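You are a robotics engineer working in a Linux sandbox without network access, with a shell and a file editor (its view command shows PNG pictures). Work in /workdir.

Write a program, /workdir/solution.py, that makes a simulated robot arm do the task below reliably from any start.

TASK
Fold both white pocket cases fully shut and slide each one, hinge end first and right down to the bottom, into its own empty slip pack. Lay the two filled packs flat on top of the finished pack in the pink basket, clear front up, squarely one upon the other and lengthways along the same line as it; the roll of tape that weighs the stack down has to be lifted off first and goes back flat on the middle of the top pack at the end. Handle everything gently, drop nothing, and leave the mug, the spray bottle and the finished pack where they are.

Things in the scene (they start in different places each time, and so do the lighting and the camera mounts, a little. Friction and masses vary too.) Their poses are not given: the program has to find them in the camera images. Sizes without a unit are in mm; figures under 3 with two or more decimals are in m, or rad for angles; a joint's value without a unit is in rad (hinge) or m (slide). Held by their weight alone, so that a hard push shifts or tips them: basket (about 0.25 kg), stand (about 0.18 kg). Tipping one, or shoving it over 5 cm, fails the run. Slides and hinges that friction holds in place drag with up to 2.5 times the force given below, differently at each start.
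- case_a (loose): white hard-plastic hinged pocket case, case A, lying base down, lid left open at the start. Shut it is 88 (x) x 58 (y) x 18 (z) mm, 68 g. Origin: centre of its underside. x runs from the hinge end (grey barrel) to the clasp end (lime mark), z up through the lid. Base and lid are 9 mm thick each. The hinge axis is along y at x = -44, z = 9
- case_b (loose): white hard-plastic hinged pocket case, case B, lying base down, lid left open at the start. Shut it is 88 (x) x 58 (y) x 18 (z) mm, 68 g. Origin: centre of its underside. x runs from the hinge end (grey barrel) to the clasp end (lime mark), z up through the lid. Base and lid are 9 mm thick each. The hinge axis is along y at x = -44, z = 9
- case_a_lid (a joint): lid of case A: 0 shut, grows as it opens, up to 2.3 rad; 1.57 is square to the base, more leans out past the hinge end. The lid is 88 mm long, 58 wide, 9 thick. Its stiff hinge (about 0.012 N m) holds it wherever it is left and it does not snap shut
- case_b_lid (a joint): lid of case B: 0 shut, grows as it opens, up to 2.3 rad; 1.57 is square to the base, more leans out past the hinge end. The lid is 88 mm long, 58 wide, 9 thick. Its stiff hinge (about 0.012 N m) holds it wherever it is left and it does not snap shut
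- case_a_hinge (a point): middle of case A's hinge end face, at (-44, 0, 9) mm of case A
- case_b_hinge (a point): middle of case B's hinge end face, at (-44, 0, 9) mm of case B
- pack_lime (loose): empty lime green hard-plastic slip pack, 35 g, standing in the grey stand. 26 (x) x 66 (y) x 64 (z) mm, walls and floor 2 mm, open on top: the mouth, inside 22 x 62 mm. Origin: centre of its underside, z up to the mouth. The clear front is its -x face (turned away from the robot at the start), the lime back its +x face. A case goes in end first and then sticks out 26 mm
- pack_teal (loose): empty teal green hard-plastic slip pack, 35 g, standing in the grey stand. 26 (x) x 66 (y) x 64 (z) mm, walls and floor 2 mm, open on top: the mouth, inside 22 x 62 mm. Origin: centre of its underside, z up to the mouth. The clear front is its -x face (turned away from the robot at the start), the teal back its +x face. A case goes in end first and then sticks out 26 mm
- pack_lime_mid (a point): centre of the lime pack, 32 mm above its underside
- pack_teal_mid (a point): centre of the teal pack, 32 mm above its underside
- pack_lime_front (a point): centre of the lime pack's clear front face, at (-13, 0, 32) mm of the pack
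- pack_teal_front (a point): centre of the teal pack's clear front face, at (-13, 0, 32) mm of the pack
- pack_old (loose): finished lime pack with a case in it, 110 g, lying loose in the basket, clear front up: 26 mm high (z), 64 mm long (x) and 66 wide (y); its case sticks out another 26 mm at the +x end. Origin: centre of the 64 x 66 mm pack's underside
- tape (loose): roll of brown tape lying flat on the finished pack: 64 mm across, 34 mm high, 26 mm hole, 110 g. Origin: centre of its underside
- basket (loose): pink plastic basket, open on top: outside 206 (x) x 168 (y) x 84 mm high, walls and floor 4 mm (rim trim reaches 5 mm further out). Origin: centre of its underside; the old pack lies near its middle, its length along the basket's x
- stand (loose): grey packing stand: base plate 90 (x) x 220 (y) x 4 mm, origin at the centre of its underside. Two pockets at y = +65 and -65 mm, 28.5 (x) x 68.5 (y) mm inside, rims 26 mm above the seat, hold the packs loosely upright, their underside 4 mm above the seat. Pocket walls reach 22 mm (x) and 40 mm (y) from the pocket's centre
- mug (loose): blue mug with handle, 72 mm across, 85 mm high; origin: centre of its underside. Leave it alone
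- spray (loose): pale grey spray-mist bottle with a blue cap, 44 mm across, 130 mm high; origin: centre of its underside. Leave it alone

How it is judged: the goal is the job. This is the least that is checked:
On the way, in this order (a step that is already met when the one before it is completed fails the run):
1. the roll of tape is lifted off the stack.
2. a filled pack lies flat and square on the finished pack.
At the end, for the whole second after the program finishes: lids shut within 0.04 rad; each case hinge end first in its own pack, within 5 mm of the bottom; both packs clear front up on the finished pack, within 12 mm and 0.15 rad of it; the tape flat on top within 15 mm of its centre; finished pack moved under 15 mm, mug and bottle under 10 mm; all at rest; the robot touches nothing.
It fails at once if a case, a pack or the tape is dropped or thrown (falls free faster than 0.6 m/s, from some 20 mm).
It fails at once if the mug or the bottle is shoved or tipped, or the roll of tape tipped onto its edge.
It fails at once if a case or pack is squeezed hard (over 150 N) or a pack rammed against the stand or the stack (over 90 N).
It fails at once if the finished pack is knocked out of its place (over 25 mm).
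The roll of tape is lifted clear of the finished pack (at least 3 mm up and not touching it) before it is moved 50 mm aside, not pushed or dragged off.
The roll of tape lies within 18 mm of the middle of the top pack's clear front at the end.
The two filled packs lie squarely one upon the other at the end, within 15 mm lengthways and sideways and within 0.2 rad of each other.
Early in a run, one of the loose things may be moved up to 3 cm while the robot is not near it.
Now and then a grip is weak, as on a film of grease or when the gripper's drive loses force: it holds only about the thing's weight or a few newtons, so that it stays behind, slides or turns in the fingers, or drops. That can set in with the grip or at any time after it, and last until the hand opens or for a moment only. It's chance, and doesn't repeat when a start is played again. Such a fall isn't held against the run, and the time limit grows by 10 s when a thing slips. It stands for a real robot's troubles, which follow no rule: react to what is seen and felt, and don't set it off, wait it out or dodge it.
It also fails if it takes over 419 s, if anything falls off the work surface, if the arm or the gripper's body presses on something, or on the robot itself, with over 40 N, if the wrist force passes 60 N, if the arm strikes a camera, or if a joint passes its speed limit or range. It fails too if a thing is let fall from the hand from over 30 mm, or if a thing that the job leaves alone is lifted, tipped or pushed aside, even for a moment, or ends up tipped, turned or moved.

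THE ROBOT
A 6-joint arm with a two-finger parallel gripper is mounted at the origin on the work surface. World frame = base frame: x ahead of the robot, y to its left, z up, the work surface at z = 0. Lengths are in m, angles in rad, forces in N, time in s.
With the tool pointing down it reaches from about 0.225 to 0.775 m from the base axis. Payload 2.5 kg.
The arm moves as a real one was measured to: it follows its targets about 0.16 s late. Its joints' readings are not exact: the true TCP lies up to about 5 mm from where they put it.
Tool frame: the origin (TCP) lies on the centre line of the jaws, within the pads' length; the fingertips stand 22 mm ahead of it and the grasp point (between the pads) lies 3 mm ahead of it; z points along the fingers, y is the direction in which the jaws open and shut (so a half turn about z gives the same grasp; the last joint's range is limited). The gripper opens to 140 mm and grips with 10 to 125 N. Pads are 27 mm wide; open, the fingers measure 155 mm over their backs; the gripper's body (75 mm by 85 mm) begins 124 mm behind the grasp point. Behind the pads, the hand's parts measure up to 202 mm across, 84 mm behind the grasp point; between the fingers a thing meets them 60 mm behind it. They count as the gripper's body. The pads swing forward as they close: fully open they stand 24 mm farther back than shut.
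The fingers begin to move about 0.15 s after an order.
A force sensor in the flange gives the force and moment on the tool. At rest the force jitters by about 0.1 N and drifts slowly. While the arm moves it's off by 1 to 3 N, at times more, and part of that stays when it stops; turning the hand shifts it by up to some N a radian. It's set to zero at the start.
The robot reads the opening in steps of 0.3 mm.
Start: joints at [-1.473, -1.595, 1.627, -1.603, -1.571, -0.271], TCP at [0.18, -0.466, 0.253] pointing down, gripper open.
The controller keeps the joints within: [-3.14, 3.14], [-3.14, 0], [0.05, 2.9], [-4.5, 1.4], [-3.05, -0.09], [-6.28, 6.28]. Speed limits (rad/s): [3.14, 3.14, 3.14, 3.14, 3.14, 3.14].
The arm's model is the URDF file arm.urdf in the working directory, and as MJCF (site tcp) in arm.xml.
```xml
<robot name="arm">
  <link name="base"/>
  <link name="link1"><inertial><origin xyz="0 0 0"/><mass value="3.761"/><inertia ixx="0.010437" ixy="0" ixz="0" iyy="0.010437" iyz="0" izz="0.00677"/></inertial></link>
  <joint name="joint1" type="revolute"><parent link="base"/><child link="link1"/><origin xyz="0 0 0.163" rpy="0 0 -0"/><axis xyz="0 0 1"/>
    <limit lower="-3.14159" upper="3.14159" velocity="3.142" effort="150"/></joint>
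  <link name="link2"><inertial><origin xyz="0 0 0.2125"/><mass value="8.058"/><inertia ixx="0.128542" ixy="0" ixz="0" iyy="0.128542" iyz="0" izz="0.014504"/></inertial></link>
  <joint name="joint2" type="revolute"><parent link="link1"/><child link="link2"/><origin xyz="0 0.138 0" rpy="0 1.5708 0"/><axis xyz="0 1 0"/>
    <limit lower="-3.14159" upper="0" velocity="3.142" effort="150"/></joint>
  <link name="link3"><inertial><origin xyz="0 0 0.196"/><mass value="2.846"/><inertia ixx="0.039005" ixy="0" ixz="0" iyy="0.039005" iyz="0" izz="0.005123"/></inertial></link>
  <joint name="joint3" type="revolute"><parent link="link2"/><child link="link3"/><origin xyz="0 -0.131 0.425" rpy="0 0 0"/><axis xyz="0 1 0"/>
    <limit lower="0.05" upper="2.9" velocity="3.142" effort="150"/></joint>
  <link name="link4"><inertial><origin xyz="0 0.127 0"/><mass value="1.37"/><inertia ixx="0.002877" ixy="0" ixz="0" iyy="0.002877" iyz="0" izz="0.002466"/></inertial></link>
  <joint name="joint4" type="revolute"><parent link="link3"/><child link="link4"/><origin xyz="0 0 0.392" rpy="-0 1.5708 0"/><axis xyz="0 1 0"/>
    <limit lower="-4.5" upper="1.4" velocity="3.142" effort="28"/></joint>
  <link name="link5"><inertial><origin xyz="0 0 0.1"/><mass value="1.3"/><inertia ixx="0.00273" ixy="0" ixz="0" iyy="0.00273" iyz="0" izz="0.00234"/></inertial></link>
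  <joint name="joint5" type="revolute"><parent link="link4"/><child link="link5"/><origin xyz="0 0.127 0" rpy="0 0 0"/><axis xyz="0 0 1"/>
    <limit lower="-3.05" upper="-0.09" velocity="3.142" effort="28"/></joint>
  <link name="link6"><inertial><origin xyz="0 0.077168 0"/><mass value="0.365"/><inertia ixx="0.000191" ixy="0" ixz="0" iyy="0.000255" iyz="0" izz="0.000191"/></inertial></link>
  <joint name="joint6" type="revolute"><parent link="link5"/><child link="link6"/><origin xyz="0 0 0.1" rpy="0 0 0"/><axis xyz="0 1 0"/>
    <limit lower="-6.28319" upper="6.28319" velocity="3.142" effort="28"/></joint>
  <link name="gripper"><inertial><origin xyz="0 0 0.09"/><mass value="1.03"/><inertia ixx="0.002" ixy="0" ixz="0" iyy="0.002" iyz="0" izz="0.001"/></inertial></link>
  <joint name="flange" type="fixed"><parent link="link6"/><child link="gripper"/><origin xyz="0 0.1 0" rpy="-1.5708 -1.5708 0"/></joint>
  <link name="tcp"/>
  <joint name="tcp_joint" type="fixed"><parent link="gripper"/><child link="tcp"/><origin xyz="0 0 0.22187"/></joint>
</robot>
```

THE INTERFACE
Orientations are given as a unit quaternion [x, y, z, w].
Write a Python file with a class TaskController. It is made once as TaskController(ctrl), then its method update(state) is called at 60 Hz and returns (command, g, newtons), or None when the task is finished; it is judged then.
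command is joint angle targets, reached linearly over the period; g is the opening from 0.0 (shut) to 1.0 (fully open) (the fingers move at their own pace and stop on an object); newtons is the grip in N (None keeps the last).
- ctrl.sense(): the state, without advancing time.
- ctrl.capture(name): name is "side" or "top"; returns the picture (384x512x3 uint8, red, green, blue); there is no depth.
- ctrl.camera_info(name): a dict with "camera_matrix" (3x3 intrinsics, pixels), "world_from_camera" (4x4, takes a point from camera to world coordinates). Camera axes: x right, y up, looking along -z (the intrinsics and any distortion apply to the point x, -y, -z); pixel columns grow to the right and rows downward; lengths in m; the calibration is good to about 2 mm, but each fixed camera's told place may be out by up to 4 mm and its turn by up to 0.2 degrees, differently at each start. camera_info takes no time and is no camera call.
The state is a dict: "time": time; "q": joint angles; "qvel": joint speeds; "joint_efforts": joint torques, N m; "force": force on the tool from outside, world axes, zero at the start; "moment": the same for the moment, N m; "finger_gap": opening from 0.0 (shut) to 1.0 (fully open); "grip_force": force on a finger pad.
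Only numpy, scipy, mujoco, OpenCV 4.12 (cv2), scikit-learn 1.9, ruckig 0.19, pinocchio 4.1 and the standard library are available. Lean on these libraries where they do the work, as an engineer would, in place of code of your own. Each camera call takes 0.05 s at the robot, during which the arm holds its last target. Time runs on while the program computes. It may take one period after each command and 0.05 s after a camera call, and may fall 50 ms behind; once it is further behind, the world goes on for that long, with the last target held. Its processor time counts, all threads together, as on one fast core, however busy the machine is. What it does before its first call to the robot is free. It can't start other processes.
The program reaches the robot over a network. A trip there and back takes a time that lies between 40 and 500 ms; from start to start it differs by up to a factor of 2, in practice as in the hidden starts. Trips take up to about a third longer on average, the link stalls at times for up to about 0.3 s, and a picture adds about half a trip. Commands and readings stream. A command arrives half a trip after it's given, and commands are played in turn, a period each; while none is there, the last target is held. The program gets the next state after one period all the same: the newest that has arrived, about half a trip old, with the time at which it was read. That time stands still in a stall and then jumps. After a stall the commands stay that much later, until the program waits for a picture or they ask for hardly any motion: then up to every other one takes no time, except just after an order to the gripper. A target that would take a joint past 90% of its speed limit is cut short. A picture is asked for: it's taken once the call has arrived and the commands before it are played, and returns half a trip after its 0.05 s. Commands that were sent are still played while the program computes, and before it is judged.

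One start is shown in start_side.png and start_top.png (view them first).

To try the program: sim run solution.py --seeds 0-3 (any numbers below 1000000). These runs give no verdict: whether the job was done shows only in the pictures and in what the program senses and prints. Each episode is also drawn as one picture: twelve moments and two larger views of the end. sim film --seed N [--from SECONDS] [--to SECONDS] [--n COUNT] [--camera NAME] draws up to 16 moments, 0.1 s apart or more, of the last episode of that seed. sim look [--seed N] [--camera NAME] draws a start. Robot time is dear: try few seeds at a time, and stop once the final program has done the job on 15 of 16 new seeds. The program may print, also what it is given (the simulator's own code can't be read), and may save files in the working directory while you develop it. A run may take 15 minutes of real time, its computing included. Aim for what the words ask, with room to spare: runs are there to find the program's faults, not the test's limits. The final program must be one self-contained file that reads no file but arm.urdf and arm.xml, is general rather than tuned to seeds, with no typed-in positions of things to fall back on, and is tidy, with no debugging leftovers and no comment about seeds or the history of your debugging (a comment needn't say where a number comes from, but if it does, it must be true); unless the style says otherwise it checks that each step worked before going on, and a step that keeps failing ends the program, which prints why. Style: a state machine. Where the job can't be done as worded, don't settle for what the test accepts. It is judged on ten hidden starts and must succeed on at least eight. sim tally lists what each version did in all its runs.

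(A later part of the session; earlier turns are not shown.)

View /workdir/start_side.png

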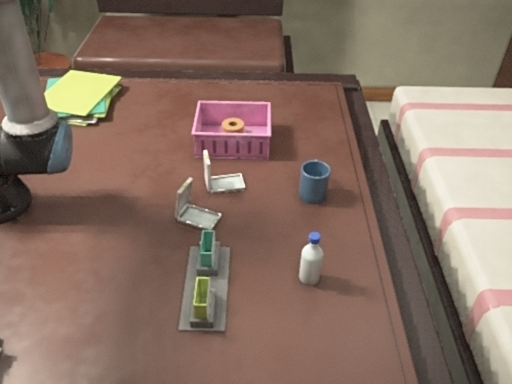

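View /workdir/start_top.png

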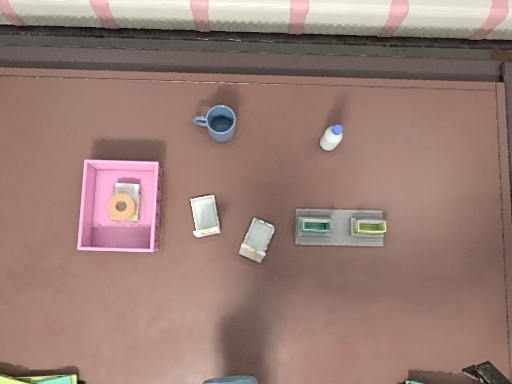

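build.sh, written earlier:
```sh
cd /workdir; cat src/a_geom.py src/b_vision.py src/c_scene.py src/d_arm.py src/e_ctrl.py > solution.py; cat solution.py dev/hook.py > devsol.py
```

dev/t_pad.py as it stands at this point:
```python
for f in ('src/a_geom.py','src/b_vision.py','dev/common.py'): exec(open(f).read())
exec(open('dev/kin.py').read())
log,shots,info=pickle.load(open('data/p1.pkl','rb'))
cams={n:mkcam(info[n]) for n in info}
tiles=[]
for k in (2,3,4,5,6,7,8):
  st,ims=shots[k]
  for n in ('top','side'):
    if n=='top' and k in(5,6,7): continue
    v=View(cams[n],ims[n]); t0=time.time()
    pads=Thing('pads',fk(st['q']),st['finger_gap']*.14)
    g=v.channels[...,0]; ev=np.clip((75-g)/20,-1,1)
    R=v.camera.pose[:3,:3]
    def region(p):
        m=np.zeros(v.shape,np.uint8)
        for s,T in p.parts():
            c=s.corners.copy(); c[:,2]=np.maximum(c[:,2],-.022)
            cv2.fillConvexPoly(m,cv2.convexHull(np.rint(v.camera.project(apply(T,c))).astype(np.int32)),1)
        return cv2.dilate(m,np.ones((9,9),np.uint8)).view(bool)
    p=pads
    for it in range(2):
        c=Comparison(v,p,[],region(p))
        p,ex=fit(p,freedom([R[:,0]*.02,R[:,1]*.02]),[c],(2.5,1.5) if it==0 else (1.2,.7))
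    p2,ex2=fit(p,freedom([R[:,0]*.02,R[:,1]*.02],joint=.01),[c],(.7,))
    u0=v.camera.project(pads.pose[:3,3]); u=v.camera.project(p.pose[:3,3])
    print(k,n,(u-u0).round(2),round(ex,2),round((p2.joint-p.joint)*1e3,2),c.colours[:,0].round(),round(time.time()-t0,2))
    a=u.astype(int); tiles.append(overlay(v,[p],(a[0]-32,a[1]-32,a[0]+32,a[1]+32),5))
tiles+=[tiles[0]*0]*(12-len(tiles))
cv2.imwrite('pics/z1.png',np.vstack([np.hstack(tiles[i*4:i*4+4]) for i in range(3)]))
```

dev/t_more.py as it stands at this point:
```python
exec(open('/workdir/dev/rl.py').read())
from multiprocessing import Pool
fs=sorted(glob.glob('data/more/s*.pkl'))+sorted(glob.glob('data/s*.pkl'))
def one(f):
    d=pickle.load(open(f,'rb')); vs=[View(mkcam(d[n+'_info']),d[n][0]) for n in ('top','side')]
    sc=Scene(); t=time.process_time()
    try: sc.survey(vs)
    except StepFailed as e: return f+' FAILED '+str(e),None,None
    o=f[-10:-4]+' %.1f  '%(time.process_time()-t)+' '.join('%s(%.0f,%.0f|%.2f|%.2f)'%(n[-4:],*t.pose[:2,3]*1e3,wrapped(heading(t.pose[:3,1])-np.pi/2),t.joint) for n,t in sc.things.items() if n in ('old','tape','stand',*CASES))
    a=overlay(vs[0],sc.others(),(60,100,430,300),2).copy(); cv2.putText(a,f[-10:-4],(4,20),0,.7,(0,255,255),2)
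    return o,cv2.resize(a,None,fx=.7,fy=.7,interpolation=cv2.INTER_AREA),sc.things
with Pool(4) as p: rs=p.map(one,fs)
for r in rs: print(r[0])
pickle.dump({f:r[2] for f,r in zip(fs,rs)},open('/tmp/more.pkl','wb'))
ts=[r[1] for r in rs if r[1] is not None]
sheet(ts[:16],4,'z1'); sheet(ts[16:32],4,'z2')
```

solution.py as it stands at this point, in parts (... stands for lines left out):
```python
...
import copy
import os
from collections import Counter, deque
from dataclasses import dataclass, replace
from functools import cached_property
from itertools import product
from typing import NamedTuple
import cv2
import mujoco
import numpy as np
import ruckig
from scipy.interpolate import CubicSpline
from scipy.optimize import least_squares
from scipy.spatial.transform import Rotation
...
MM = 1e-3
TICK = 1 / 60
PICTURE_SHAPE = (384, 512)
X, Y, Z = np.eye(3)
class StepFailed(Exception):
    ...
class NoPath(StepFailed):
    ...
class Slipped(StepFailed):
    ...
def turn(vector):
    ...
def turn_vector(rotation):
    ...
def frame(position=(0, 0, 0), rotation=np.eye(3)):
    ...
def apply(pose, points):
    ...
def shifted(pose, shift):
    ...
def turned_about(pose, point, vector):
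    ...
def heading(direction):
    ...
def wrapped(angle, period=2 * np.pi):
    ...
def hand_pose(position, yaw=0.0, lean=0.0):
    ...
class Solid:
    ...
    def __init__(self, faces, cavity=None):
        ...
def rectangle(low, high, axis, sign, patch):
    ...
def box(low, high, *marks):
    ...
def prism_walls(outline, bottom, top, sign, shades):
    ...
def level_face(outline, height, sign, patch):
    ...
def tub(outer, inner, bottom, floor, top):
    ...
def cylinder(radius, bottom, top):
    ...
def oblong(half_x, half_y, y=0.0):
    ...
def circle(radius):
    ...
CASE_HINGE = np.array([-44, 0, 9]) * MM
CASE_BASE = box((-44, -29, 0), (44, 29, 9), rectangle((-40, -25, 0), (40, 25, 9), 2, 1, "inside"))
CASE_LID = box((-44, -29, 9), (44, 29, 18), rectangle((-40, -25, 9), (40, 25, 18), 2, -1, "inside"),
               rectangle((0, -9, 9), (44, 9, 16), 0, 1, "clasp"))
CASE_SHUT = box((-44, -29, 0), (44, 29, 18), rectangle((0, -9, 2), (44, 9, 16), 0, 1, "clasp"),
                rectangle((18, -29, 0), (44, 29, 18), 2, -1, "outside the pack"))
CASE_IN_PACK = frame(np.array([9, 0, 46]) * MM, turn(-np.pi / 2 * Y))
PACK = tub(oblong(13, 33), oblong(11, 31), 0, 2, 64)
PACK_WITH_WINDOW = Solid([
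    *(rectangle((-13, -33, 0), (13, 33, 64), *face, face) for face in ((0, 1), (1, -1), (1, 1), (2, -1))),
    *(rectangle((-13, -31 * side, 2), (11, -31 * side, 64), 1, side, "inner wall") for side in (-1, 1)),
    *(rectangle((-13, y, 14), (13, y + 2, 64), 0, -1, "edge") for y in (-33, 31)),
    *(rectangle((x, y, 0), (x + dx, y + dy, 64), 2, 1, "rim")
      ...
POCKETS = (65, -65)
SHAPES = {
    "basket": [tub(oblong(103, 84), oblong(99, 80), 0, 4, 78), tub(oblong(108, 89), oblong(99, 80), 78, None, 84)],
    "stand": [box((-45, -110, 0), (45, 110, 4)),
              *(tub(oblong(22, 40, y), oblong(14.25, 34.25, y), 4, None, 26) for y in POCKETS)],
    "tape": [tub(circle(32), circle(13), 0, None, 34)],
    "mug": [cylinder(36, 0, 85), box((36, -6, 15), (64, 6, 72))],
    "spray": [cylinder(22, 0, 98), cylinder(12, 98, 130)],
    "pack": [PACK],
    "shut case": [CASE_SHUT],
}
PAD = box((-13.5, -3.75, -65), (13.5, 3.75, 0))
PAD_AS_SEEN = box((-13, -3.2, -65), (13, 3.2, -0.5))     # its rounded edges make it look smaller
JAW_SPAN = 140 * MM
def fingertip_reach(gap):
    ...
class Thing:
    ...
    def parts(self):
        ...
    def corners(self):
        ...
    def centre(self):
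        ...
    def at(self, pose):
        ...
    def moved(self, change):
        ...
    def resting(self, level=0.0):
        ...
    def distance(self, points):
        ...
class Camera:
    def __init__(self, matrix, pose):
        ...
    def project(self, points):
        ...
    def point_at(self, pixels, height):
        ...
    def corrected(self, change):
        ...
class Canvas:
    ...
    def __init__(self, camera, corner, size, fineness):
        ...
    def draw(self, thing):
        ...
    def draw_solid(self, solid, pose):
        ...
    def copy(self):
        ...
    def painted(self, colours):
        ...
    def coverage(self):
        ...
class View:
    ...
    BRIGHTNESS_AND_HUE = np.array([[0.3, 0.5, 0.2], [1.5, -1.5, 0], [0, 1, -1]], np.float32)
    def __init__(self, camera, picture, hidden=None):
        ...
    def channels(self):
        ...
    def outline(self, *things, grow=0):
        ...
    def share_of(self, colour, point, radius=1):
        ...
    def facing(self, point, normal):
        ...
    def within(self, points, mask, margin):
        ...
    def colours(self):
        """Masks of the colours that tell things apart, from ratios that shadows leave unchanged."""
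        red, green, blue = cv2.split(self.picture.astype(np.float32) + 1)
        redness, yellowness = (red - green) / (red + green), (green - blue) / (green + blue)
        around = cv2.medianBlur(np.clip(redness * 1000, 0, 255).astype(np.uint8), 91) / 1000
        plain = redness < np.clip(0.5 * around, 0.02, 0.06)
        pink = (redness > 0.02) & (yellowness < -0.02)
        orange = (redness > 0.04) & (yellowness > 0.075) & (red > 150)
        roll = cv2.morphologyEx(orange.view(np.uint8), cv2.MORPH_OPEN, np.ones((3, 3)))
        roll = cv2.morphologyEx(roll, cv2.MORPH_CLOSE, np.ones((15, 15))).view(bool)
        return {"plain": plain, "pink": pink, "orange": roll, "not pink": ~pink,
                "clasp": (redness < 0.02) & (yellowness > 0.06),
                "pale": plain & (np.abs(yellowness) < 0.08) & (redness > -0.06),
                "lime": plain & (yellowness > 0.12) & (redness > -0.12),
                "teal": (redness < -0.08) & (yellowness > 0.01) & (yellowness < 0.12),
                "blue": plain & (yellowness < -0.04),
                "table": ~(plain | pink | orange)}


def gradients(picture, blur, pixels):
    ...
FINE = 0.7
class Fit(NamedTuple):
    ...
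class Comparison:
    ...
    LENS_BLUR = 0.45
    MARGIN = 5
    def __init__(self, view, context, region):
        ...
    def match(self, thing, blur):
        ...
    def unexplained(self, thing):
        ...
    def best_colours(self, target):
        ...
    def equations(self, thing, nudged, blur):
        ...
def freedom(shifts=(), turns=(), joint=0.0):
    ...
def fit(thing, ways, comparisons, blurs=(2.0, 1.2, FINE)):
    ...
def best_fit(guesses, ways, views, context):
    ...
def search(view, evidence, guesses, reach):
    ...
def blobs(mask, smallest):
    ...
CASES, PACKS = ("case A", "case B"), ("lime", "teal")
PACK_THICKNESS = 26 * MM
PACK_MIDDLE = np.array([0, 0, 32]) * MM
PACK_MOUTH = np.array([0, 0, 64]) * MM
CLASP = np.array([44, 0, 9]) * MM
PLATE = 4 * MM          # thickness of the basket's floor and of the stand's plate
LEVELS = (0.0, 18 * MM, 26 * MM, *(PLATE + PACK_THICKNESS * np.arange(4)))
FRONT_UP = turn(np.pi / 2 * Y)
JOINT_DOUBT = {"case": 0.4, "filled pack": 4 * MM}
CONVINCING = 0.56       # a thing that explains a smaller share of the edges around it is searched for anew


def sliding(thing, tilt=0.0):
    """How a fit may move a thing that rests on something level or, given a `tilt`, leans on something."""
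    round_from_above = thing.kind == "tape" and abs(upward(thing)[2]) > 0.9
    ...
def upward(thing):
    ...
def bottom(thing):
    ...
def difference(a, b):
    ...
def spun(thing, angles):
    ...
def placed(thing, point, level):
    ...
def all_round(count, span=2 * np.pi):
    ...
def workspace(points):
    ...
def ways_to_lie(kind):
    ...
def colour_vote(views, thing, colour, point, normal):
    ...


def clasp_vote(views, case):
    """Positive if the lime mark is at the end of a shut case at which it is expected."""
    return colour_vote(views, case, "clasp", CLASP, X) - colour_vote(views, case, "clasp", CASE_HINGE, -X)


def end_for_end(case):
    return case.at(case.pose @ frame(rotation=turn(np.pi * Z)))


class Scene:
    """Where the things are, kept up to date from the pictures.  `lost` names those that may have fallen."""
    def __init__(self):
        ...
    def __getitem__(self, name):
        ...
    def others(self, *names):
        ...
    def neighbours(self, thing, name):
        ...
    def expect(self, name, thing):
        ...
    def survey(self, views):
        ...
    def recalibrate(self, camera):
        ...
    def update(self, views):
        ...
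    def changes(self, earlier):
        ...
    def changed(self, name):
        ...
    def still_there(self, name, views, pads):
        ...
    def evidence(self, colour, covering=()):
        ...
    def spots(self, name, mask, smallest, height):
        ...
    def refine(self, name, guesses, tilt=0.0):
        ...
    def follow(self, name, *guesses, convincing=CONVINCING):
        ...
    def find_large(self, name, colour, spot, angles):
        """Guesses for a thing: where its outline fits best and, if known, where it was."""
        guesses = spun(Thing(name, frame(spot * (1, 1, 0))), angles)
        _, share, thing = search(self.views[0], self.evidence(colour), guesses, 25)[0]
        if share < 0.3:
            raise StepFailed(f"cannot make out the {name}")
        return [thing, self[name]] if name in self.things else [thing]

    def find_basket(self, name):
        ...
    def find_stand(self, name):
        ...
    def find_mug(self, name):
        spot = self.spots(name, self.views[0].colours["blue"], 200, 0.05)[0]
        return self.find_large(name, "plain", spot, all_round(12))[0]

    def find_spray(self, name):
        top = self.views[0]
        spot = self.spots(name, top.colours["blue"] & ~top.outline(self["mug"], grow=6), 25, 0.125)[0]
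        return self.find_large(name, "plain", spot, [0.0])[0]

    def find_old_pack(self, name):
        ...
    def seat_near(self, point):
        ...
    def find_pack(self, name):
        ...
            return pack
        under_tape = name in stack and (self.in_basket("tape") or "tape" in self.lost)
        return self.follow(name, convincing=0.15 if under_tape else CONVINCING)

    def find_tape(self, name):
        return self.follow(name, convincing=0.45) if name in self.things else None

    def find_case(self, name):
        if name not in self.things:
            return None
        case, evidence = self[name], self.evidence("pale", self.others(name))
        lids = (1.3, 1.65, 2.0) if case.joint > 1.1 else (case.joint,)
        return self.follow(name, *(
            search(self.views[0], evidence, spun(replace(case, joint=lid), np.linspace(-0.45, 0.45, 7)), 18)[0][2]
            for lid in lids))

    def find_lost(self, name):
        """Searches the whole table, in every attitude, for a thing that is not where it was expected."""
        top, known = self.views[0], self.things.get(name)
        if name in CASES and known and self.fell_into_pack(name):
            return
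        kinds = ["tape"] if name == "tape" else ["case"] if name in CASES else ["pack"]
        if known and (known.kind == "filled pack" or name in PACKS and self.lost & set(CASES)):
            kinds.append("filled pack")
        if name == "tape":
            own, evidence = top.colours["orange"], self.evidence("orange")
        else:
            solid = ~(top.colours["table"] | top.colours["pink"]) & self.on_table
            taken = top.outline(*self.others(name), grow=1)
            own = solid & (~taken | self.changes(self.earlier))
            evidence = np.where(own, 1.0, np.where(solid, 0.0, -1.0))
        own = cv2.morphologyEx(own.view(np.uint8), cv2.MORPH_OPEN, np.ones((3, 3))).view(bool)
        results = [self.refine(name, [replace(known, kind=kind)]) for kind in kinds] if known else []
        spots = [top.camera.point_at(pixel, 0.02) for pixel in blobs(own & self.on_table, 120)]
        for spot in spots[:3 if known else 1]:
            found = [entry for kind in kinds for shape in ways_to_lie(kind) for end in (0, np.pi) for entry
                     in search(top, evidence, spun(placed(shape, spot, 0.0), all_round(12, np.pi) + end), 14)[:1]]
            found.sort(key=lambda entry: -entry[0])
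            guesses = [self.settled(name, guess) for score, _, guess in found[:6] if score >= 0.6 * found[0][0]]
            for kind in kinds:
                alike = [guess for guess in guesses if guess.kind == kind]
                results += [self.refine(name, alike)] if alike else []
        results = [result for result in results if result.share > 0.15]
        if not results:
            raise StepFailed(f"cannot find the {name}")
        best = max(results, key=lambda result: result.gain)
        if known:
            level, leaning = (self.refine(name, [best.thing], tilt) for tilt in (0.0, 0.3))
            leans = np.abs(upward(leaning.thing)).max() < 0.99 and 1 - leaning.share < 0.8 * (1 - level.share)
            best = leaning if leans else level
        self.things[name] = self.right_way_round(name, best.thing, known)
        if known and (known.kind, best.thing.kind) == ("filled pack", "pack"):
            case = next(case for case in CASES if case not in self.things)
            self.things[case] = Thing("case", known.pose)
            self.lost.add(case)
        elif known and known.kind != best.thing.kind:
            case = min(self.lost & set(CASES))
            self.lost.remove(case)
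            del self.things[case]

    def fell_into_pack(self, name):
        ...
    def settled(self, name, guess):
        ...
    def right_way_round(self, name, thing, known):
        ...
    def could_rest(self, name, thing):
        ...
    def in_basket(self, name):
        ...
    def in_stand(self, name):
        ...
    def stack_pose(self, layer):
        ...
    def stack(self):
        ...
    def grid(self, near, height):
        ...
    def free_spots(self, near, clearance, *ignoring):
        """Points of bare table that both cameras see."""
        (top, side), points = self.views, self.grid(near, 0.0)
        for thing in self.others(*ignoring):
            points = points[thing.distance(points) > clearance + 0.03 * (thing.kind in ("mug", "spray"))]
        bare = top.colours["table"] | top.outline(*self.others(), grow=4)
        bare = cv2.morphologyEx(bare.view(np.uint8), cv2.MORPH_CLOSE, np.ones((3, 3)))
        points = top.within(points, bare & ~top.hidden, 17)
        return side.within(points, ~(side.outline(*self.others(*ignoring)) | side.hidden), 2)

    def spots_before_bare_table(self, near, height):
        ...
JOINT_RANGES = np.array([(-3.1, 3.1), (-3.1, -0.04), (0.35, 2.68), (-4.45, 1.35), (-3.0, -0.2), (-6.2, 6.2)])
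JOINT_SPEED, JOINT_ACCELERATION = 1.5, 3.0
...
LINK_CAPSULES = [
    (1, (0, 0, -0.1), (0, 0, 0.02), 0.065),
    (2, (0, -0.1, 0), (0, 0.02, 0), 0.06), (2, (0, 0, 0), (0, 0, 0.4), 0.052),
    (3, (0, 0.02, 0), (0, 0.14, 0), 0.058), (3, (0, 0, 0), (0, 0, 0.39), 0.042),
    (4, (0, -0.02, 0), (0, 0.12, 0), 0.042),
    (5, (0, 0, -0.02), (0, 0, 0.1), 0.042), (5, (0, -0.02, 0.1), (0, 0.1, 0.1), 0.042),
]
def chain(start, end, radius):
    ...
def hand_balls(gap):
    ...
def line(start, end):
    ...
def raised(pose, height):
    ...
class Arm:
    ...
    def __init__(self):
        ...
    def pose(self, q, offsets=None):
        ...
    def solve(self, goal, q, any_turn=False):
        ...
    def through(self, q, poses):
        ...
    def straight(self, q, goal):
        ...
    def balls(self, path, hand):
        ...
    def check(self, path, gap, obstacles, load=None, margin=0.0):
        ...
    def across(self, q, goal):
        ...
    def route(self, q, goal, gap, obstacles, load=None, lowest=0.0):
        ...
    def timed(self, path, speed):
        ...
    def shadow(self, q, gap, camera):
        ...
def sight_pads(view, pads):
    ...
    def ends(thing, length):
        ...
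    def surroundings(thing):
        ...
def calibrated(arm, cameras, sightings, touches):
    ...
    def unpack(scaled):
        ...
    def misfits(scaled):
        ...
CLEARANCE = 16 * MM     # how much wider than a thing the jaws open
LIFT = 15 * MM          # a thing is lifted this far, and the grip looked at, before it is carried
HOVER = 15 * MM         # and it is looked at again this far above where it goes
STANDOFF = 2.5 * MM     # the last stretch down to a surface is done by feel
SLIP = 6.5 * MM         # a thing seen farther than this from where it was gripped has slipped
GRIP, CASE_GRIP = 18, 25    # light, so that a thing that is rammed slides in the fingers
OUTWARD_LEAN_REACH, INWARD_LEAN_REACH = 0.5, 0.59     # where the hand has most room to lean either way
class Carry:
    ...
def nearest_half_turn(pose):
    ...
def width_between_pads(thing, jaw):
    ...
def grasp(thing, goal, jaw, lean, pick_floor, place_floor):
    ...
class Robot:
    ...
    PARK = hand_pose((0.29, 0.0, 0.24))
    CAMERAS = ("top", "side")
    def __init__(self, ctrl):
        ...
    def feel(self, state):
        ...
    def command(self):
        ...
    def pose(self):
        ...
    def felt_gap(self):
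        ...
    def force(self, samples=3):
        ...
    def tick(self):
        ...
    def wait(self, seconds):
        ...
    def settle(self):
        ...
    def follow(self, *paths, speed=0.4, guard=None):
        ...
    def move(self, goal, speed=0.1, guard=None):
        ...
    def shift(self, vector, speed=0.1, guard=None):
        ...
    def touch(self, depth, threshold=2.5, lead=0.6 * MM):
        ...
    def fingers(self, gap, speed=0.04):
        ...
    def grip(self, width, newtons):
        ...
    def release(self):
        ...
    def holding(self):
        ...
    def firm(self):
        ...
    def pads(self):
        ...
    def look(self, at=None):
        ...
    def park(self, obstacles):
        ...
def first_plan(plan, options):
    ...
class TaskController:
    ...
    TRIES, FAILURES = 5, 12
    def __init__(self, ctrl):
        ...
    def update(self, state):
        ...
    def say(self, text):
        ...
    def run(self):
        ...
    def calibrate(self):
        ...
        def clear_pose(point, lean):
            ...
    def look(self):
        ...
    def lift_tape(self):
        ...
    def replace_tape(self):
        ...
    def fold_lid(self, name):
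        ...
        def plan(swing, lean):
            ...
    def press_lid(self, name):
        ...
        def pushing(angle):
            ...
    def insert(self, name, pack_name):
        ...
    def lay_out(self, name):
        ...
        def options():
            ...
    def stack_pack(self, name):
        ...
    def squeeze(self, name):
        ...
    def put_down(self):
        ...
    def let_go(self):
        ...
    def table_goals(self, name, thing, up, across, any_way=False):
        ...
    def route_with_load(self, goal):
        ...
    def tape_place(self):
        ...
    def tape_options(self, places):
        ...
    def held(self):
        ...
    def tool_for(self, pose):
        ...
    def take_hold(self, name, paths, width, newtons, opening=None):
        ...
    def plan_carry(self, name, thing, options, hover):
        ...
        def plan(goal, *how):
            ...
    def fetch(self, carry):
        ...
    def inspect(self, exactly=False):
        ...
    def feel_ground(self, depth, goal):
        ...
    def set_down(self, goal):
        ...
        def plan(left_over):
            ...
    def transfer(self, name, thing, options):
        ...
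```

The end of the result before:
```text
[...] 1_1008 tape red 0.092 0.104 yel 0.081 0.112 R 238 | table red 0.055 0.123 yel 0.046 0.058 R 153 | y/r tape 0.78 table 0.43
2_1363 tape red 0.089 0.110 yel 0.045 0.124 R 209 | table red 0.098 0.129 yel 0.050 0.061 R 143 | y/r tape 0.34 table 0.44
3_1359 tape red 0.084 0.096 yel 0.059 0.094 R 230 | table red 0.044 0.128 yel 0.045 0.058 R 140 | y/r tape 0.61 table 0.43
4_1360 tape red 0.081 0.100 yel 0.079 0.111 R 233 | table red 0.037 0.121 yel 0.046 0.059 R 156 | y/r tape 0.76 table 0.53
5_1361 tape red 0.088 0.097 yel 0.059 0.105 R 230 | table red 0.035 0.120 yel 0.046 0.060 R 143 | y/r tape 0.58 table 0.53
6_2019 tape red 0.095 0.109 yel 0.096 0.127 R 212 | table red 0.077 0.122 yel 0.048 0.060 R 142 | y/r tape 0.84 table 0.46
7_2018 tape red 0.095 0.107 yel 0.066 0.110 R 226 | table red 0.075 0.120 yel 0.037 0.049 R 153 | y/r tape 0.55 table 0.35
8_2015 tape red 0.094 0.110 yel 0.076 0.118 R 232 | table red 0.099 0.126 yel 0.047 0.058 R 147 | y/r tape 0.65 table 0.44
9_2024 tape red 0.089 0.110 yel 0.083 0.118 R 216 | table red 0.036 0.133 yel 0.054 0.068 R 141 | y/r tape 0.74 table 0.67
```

```bash
cd /workdir && python - <<'EOF'
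exec(open('dev/ed.py').read())
sub('b_vision.py','''        orange = (redness > 0.04) & (yellowness > 0.075) & (red > 150)
''','''        orange = (redness > 0.04) & (yellowness > np.median(yellowness) + 0.02) & (red > 1.1 * np.median(red))
''')
c='c_scene.py'
between(c,'    def find_case(self, name):','    def find_lost(self, name):','''    def find_case(self, name):
        """An open case is tried both ways round: from above, its two ends look much alike."""
        top, case = self.views[0], self.things.get(name)
        evidence = self.evidence("pale", self.others(name))
        if case and case.joint < 1.1:
            return self.follow(name, search(top, evidence, spun(case, np.linspace(-0.45, 0.45, 7)), 18)[0][2])
        if case:
            turns = np.linspace(-0.45, 0.45, 7)
        else:
            spot = self.spots(name, top.colours["pale"] & ~top.outline(*self.others(), grow=3), 300, 0.02)[0]
            case, turns = placed(Thing("case", np.eye(4), OPEN_LIDS[1]), spot, 0.0), all_round(20, np.pi)
        guesses = [search(top, evidence, spun(replace(case, joint=lid), end + turns), 18)[0][2]
                   for lid in OPEN_LIDS for end in (0, np.pi)]
        marked = [guess for guess in guesses if clasp_mark_near(top, guess)]
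        print(len(marked),end=' ')
        return self.follow(name, *(marked or guesses)) if name in self.things else self.refine(name, marked or guesses).thing

''')
sub(c,'def end_for_end(case):','''def clasp_mark_near(view, case):
    """Whether the lime mark shows near the tip of an open case's lid."""
    return view.share_of("clasp", apply(case.parts()[1][1], CLASP), radius=6) > 0.02


def end_for_end(case):''')
sub(c,'JOINT_DOUBT = ','OPEN_LIDS = (1.3, 1.65, 2.0)\nJOINT_DOUBT = ')
sub(c,'''        _, share, thing = search(self.views[0], self.evidence(colour), guesses, 25)[0]
        if share < 0.3:
            raise StepFailed(f"cannot make out the {name}")
''','''        thing = search(self.views[0], self.evidence(colour), guesses, 25)[0][2]
''')
sub(c,'self.find_large(name, "plain", spot, all_round(12))','self.find_large(name, "not table", spot, all_round(12))')
sub(c,'self.find_large(name, "plain", spot, [0.0])','self.find_large(name, "not table", spot, [0.0])')
sub('b_vision.py','''"table": ~(plain | pink | orange)}''','''"not table": plain | pink | orange}''')
sub(c,'''solid = ~(top.colours["table"] | top.colours["pink"]) & self.on_table''','''solid = top.colours["not table"] & top.colours["not pink"] & self.on_table''')
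sub(c,'''bare = top.colours["table"] |''','''bare = ~top.colours["not table"] |''')
EOF
sh build.sh; grep -n '"table"' solution.py; sed -i "s/sheet(ts\[:16\],4,'z1'); sheet(ts\[16:32\],4,'z2')/[sheet(ts[20*i:20*i+20],4,'z%d'%(i+1)) for i in range((len(ts)+19)\/\/20)]/" dev/t_more.py; OMP_NUM_THREADS=1 python dev/t_more.py
```

```text
2 4 1 2 2 2 2 2 2 2 3 4 2 2 2 2 2 2 2 5 2 3 2 2 2 3 1 2 2 3 2 3 2 2 2 2 1 2 2 2 2 2 2 2 4 3 2 1 2 2 2 2 1 2 2 2 2 2 3 3 2 3 1 5 3 3 2 2 2 4 2 3 4 4 3 2 1 2 2 2 1 3 2 1 1 3 2 2 4 2 2 2 2 2 2 4 2 2 3 2 2 2 2 1 2 2 3 3 2 2 2 2 2 2 2 2 1 2 2 2 3 4 2 2 2 4 2 2 2 5 1 2 2 2 3 3 2 2 2 4 2 2 2 2 2 2 4 3 1 5 2 2 000187 2.5  tand(542,-268|0.16|0.00) old(512,293|-0.00|0.00) se A(555,-44|0.10|1.72) se B(556,103|0.23|1.67) tape(546,291|0.38|0.00)
000323 2.0  tand(541,-275|-0.08|0.00) old(540,308|-0.14|0.00) se A(556,83|0.35|1.90) se B(531,-40|-0.20|1.75) tape(573,303|0.26|0.00)
000436 2.2  tand(549,-240|0.02|0.00) old(536,293|-0.00|0.00) se A(525,109|0.32|1.99) se B(554,-37|0.21|1.68) tape(566,293|0.79|0.00)
000801 3.1  tand(520,-267|-0.15|0.00) old(529,309|-0.00|0.00) se A(489,-39|-0.05|1.85) se B(486,103|0.25|1.61) tape(564,307|0.52|0.00)
000866 3.4  tand(566,-252|-0.19|0.00) old(535,310|-0.13|0.00) se A(500,-34|0.14|1.47) se B(541,111|0.07|1.36) tape(568,310|-3.14|0.00)
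001073 4.3  tand(523,-256|-0.18|0.00) old(534,308|-0.12|0.00) se A(505,95|-0.18|1.51) se B(524,-54|0.00|1.52) tape(567,307|-2.70|0.00)
001225 2.8  tand(548,-273|0.19|0.00) old(534,308|-0.19|0.00) se A(530,-56|-0.15|1.64) se B(524,87|-0.20|1.52) tape(565,305|0.52|0.00)
001290 2.0  tand(560,-274|0.12|0.00) old(530,302|0.03|0.00) se A(534,90|0.11|1.32) se B(557,-34|0.39|1.51) tape(558,307|-1.68|0.00)
001304 2.2  tand(551,-268|-0.03|0.00) old(517,315|-0.13|0.00) se A(487,116|0.30|1.85) se B(513,-50|0.13|1.44) tape(553,313|0.26|0.00)
001880 2.1  tand(557,-267|-0.11|0.00) old(528,302|-0.09|0.00) se A(494,-50|-0.11|1.87) se B(542,108|0.01|1.57) tape(564,302|-2.36|0.00)
002271 3.0  tand(546,-270|-0.17|0.00) old(535,314|-0.00|0.00) se A(499,-35|-0.03|1.88) se B(498,104|-0.26|1.53) tape(564,315|-2.62|0.00)
002570 2.5  tand(543,-277|-0.07|0.00) old(521,306|-0.03|0.00) se A(514,-42|-0.07|1.74) se B(496,80|-0.01|1.68) tape(552,309|-2.88|0.00)
003505 1.9  tand(551,-247|0.09|0.00) old(550,273|0.05|0.00) se A(487,-39|0.32|1.99) se B(533,99|0.14|1.74) tape(582,278|1.31|0.00)
003767 2.5  tand(550,-273|-0.11|0.00) old(538,305|0.02|0.00) se A(494,-49|0.38|1.88) se B(528,112|0.20|1.88) tape(569,310|-2.62|0.00)
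003878 2.0  tand(540,-265|-0.11|0.00) old(525,306|0.04|0.00) se A(497,113|-0.35|1.65) se B(528,-37|0.10|1.64) tape(560,306|-2.88|0.00)
003960 3.4  tand(557,-250|0.15|0.00) old(507,307|0.10|0.00) se A(526,-63|0.28|1.71) se B(503,104|-0.08|1.63) tape(539,314|0.52|0.00)
005461 3.1  tand(546,-254|0.00|0.00) old(549,283|-0.16|0.00) se A(489,100|-0.14|1.92) se B(516,-55|0.37|1.62) tape(579,282|-3.03|0.00)
005529 3.1  tand(565,-269|-0.04|0.00) old(550,293|-0.03|0.00) se A(490,102|-0.26|1.70) se B(520,-45|-0.13|1.76) tape(581,292|0.79|0.00)
005669 3.4  tand(548,-244|0.09|0.00) old(511,288|0.09|0.00) se A(499,94|-0.17|1.84) se B(538,-37|-0.28|1.61) tape(545,293|-2.87|0.00)
005673 3.1  tand(538,-255|-0.13|0.00) old(501,297|0.13|0.00) se A(558,-54|0.33|1.98) se B(550,106|0.32|1.64) tape(537,304|-3.14|0.00)
005914 2.6  tand(550,-271|0.13|0.00) old(533,289|-0.01|0.00) se A(549,114|-0.23|1.69) se B(505,-30|0.40|1.56) tape(568,285|-2.88|0.00)
006196 2.4  tand(530,-247|-0.04|0.00) old(535,282|0.05|0.00) se A(493,104|-0.19|1.61) se B(510,-50|0.15|1.39) tape(567,283|0.00|0.00)
007232 2.0  tand(577,-253|-0.02|0.00) old(551,278|-0.05|0.00) se A(539,115|-0.29|1.53) se B(541,-39|0.14|1.34) tape(587,276|0.52|0.00)
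007251 3.2  tand(526,-249|-0.04|0.00) old(541,291|0.13|0.00) se A(532,90|0.30|1.99) se B(491,-57|0.20|1.83) tape(572,297|0.26|0.00)
007399 3.1  tand(539,-240|-0.12|0.00) old(528,288|-0.00|0.00) se A(525,-52|-0.09|1.74) se B(552,89|-0.22|1.35) tape(560,286|0.26|0.00)
008623 3.9  tand(567,-274|0.13|0.00) old(540,319|-0.11|0.00) se A(561,-56|0.07|1.81) se B(542,117|0.04|1.70) tape(576,321|0.89|0.00)
008774 4.2  tand(543,-254|-0.11|0.00) old(516,292|0.02|0.00) se A(493,-60|0.23|1.73) se B(524,91|-0.06|1.50) tape(547,289|-1.65|0.00)
008889 2.1  tand(569,-253|0.19|0.00) old(534,296|0.08|0.00) se A(493,-60|-0.28|1.81) se B(540,95|-0.26|1.79) tape(564,300|0.00|0.00)
009030 4.0  tand(564,-275|0.11|0.00) old(514,297|-0.05|0.00) se A(506,-62|0.35|1.75) se B(506,102|-0.05|1.43) tape(549,299|0.00|0.00)
009037 2.5  tand(561,-269|0.08|0.00) old(535,303|-0.03|0.00) se A(544,85|0.24|1.32) se B(550,-58|-0.38|1.57) tape(565,299|-2.88|0.00)
009848 2.2  tand(537,-248|-0.08|0.00) old(544,293|-0.08|0.00) se A(562,-63|0.31|1.94) se B(546,101|-0.12|1.34) tape(575,295|-2.09|0.00)
010702 2.1  tand(550,-249|-0.04|0.00) old(515,312|-0.02|0.00) se A(491,-45|0.07|1.94) se B(544,120|-0.35|1.34) tape(550,312|-1.95|0.00)
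010881 3.6  tand(561,-235|0.14|0.00) old(546,317|-0.16|0.00) se A(505,105|0.09|1.81) se B(518,-50|-0.25|1.65) tape(581,313|0.22|0.00)
011026 3.9  tand(529,-276|-0.20|0.00) old(527,299|-0.05|0.00) se A(555,98|-0.21|1.49) se B(500,-35|0.24|1.51) tape(556,300|-2.62|0.00)
011380 2.4  tand(531,-262|-0.13|0.00) old(529,299|0.05|0.00) se A(504,-52|-0.28|1.62) se B(515,103|-0.34|1.50) tape(564,299|1.05|0.00)
011844 3.6  tand(541,-270|-0.18|0.00) old(518,284|0.08|0.00) se A(555,-62|-0.10|1.74) se B(536,100|-0.17|1.48) tape(551,287|-3.14|0.00)
012100 3.2  tand(573,-253|-0.02|0.00) old(536,297|0.09|0.00) se A(495,-41|0.37|1.56) se B(545,90|-0.37|1.54) tape(565,299|-2.62|0.00)
012784 2.2  tand(559,-243|-0.20|0.00) old(531,296|0.06|0.00) se A(552,91|-0.17|1.94) se B(525,-37|0.21|1.61) tape(560,299|-2.62|0.00)
012931 2.3  tand(564,-259|0.04|0.00) old(548,306|0.09|0.00) se A(552,100|-0.28|1.99) se B(496,-51|0.32|1.86) tape(578,310|-2.48|0.00)
013206 3.6  tand(563,-243|0.19|0.00) old(534,313|-0.03|0.00) se A(485,110|0.37|1.66) se B(557,-28|-0.16|1.37) tape(567,315|0.26|0.00)
013219 2.1  tand(541,-240|0.12|0.00) old(517,299|-0.04|0.00) se A(481,113|0.08|1.91) se B(517,-46|-0.35|1.57) tape(552,303|-0.09|0.00)
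013274 2.7  tand(535,-242|-0.20|0.00) old(517,285|0.17|0.00) se A(498,-58|0.37|1.83) se B(549,94|-0.29|1.56) tape(550,295|1.31|0.00)
013922 2.6  tand(549,-254|0.09|0.00) old(524,320|-0.09|0.00) se A(512,-37|-0.31|1.85) se B(545,105|0.37|1.42) tape(555,321|-3.14|0.00)
013968 3.9  tand(527,-244|0.19|0.00) old(526,286|-0.05|0.00) se A(495,105|-0.32|1.43) se B(489,-41|0.29|1.44) tape(555,291|-0.16|0.00)
014267 2.1  tand(528,-239|-0.05|0.00) old(518,305|-0.13|0.00) se A(498,-33|0.36|1.83) se B(519,100|-0.38|1.43) tape(547,297|0.79|0.00)
014272 2.3  tand(569,-259|0.11|0.00) old(542,291|0.08|0.00) se A(527,-55|0.26|1.94) se B(521,97|0.36|1.69) tape(578,297|-1.82|0.00)
014497 2.4  tand(530,-259|-0.15|0.00) old(526,281|0.07|0.00) se A(536,111|-0.08|1.95) se B(551,-60|-0.08|1.59) tape(561,285|-2.88|0.00)
014753 2.4  tand(568,-251|0.04|0.00) old(548,312|-0.05|0.00) se A(543,-34|-0.17|1.94) se B(545,120|0.17|1.61) tape(579,307|-1.98|0.00)
015036 2.8  tand(555,-258|-0.11|0.00) old(525,308|0.11|0.00) se A(496,112|0.36|1.44) se B(484,-57|0.16|1.58) tape(554,313|0.19|0.00)
015643 2.5  tand(557,-250|0.18|0.00) old(555,295|-0.01|0.00) se A(553,-50|-0.36|1.70) se B(560,90|-0.35|1.66) tape(584,292|1.31|0.00)
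016490 2.6  tand(525,-262|-0.12|0.00) old(522,288|0.09|0.00) se A(543,-44|-0.07|1.79) se B(534,97|0.02|1.39) tape(550,292|0.79|0.00)
018679 2.4  tand(567,-265|-0.03|0.00) old(533,276|0.06|0.00) se A(488,-49|0.21|1.34) se B(560,89|0.05|1.64) tape(564,279|1.31|0.00)
020455 2.0  tand(567,-260|-0.14|0.00) old(504,274|0.03|0.00) se A(517,104|0.18|1.83) se B(502,-48|-0.34|1.77) tape(535,272|-2.62|0.00)
021333 2.6  tand(555,-241|0.05|0.00) old(504,294|-0.07|0.00) se A(499,-52|0.09|1.81) se B(541,115|0.06|1.33) tape(533,291|1.05|0.00)
022142 2.0  tand(556,-249|0.14|0.00) old(541,273|0.02|0.00) se A(549,-38|-0.08|1.98) se B(532,105|0.21|1.70) tape(573,272|0.00|0.00)
022229 2.6  tand(561,-241|0.18|0.00) old(530,309|-0.09|0.00) se A(529,-42|0.30|1.90) se B(555,90|0.03|1.59) tape(561,303|-1.83|0.00)
022726 1.7  tand(568,-239|-0.07|0.00) old(539,311|0.04|0.00) se A(530,90|-0.32|1.90) se B(498,-54|0.05|1.86) tape(572,311|-2.62|0.00)
023046 2.1  tand(554,-243|-0.01|0.00) old(516,298|-0.03|0.00) se A(512,89|0.35|1.64) se B(496,-51|-0.08|1.51) tape(548,297|-1.83|0.00)
023548 2.0  tand(544,-243|0.17|0.00) old(519,303|-0.03|0.00) se A(543,105|-0.30|1.99) se B(526,-43|0.38|1.51) tape(555,301|-2.88|0.00)
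024578 2.2  tand(540,-267|-0.16|0.00) old(532,300|0.13|0.00) se A(496,88|-0.30|1.78) se B(539,-51|-0.14|1.71) tape(564,302|-2.88|0.00)
025161 2.3  tand(555,-265|0.17|0.00) old(526,291|0.10|0.00) se A(548,102|0.14|1.35) se B(548,-53|0.05|1.43) tape(558,291|-3.14|0.00)
027315 2.2  tand(529,-255|0.04|0.00) old(530,273|0.19|0.00) se A(565,111|0.37|1.44) se B(522,-44|-0.35|1.44) tape(561,278|0.00|0.00)
027737 1.9  tand(556,-273|0.18|0.00) old(530,284|0.02|0.00) se A(491,94|0.19|1.87) se B(533,-46|-0.07|1.78) tape(559,287|-2.62|0.00)
028199 2.7  tand(543,-247|-0.10|0.00) old(525,307|-0.13|0.00) se A(498,110|-0.27|1.63) se B(485,-50|-0.02|1.49) tape(557,307|-1.83|0.00)
0_1009 2.2  tand(549,-257|-0.08|0.00) old(523,315|0.09|0.00) se A(490,-24|-0.31|1.83) se B(555,114|-0.18|1.74) tape(556,315|0.00|0.00)
0_2674 2.1  tand(548,-254|-0.15|0.00) old(504,306|-0.16|0.00) se A(505,103|-0.17|1.94) se B(545,-57|0.24|1.37) tape(539,303|-2.22|0.00)
1_2671 1.9  tand(541,-259|0.13|0.00) old(547,282|-0.03|0.00) se A(507,-40|0.08|1.91) se B(525,95|-0.19|1.74) tape(578,286|0.00|0.00)
1_1008 3.0  tand(527,-245|0.09|0.00) old(542,297|-0.07|0.00) se A(534,99|-0.08|1.81) se B(539,-39|0.38|1.40) tape(575,299|-2.59|0.00)
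2_1363 3.2  tand(545,-259|0.18|0.00) old(544,299|-0.16|0.00) se A(518,100|0.37|1.96) se B(505,-54|0.10|1.70) tape(579,295|-1.83|0.00)
3_1359 1.9  tand(537,-261|-0.03|0.00) old(525,299|-0.16|0.00) se A(511,115|0.31|1.90) se B(494,-57|0.15|1.78) tape(556,296|-1.83|0.00)
4_1360 2.2  tand(552,-264|0.09|0.00) old(508,287|-0.04|0.00) se A(553,101|-0.32|1.95) se B(484,-41|0.22|1.76) tape(541,282|0.52|0.00)
5_1361 2.6  tand(534,-260|0.16|0.00) old(534,309|-0.11|0.00) se A(549,-59|0.31|1.65) se B(534,112|-0.40|1.60) tape(564,312|-2.68|0.00)
6_2019 3.4  tand(537,-269|0.12|0.00) old(527,310|0.05|0.00) se A(482,89|-0.09|1.40) se B(530,-48|-0.22|1.59) tape(555,311|0.26|0.00)
7_2018 2.8  tand(538,-267|0.00|0.00) old(529,315|-0.02|0.00) se A(482,99|0.33|1.32) se B(530,-46|-0.20|1.44) tape(563,314|-2.88|0.00)
8_2015 2.1  tand(567,-276|0.13|0.00) old(533,293|-0.06|0.00) se A(541,101|-0.13|1.94) se B(490,-49|0.29|1.59) tape(565,289|1.18|0.00)
9_2024 3.2  tand(532,-274|0.19|0.00) old(551,291|0.14|0.00) se A(560,-56|0.08|1.86) se B(558,115|0.05|1.65) tape(579,296|-1.83|0.00)
```

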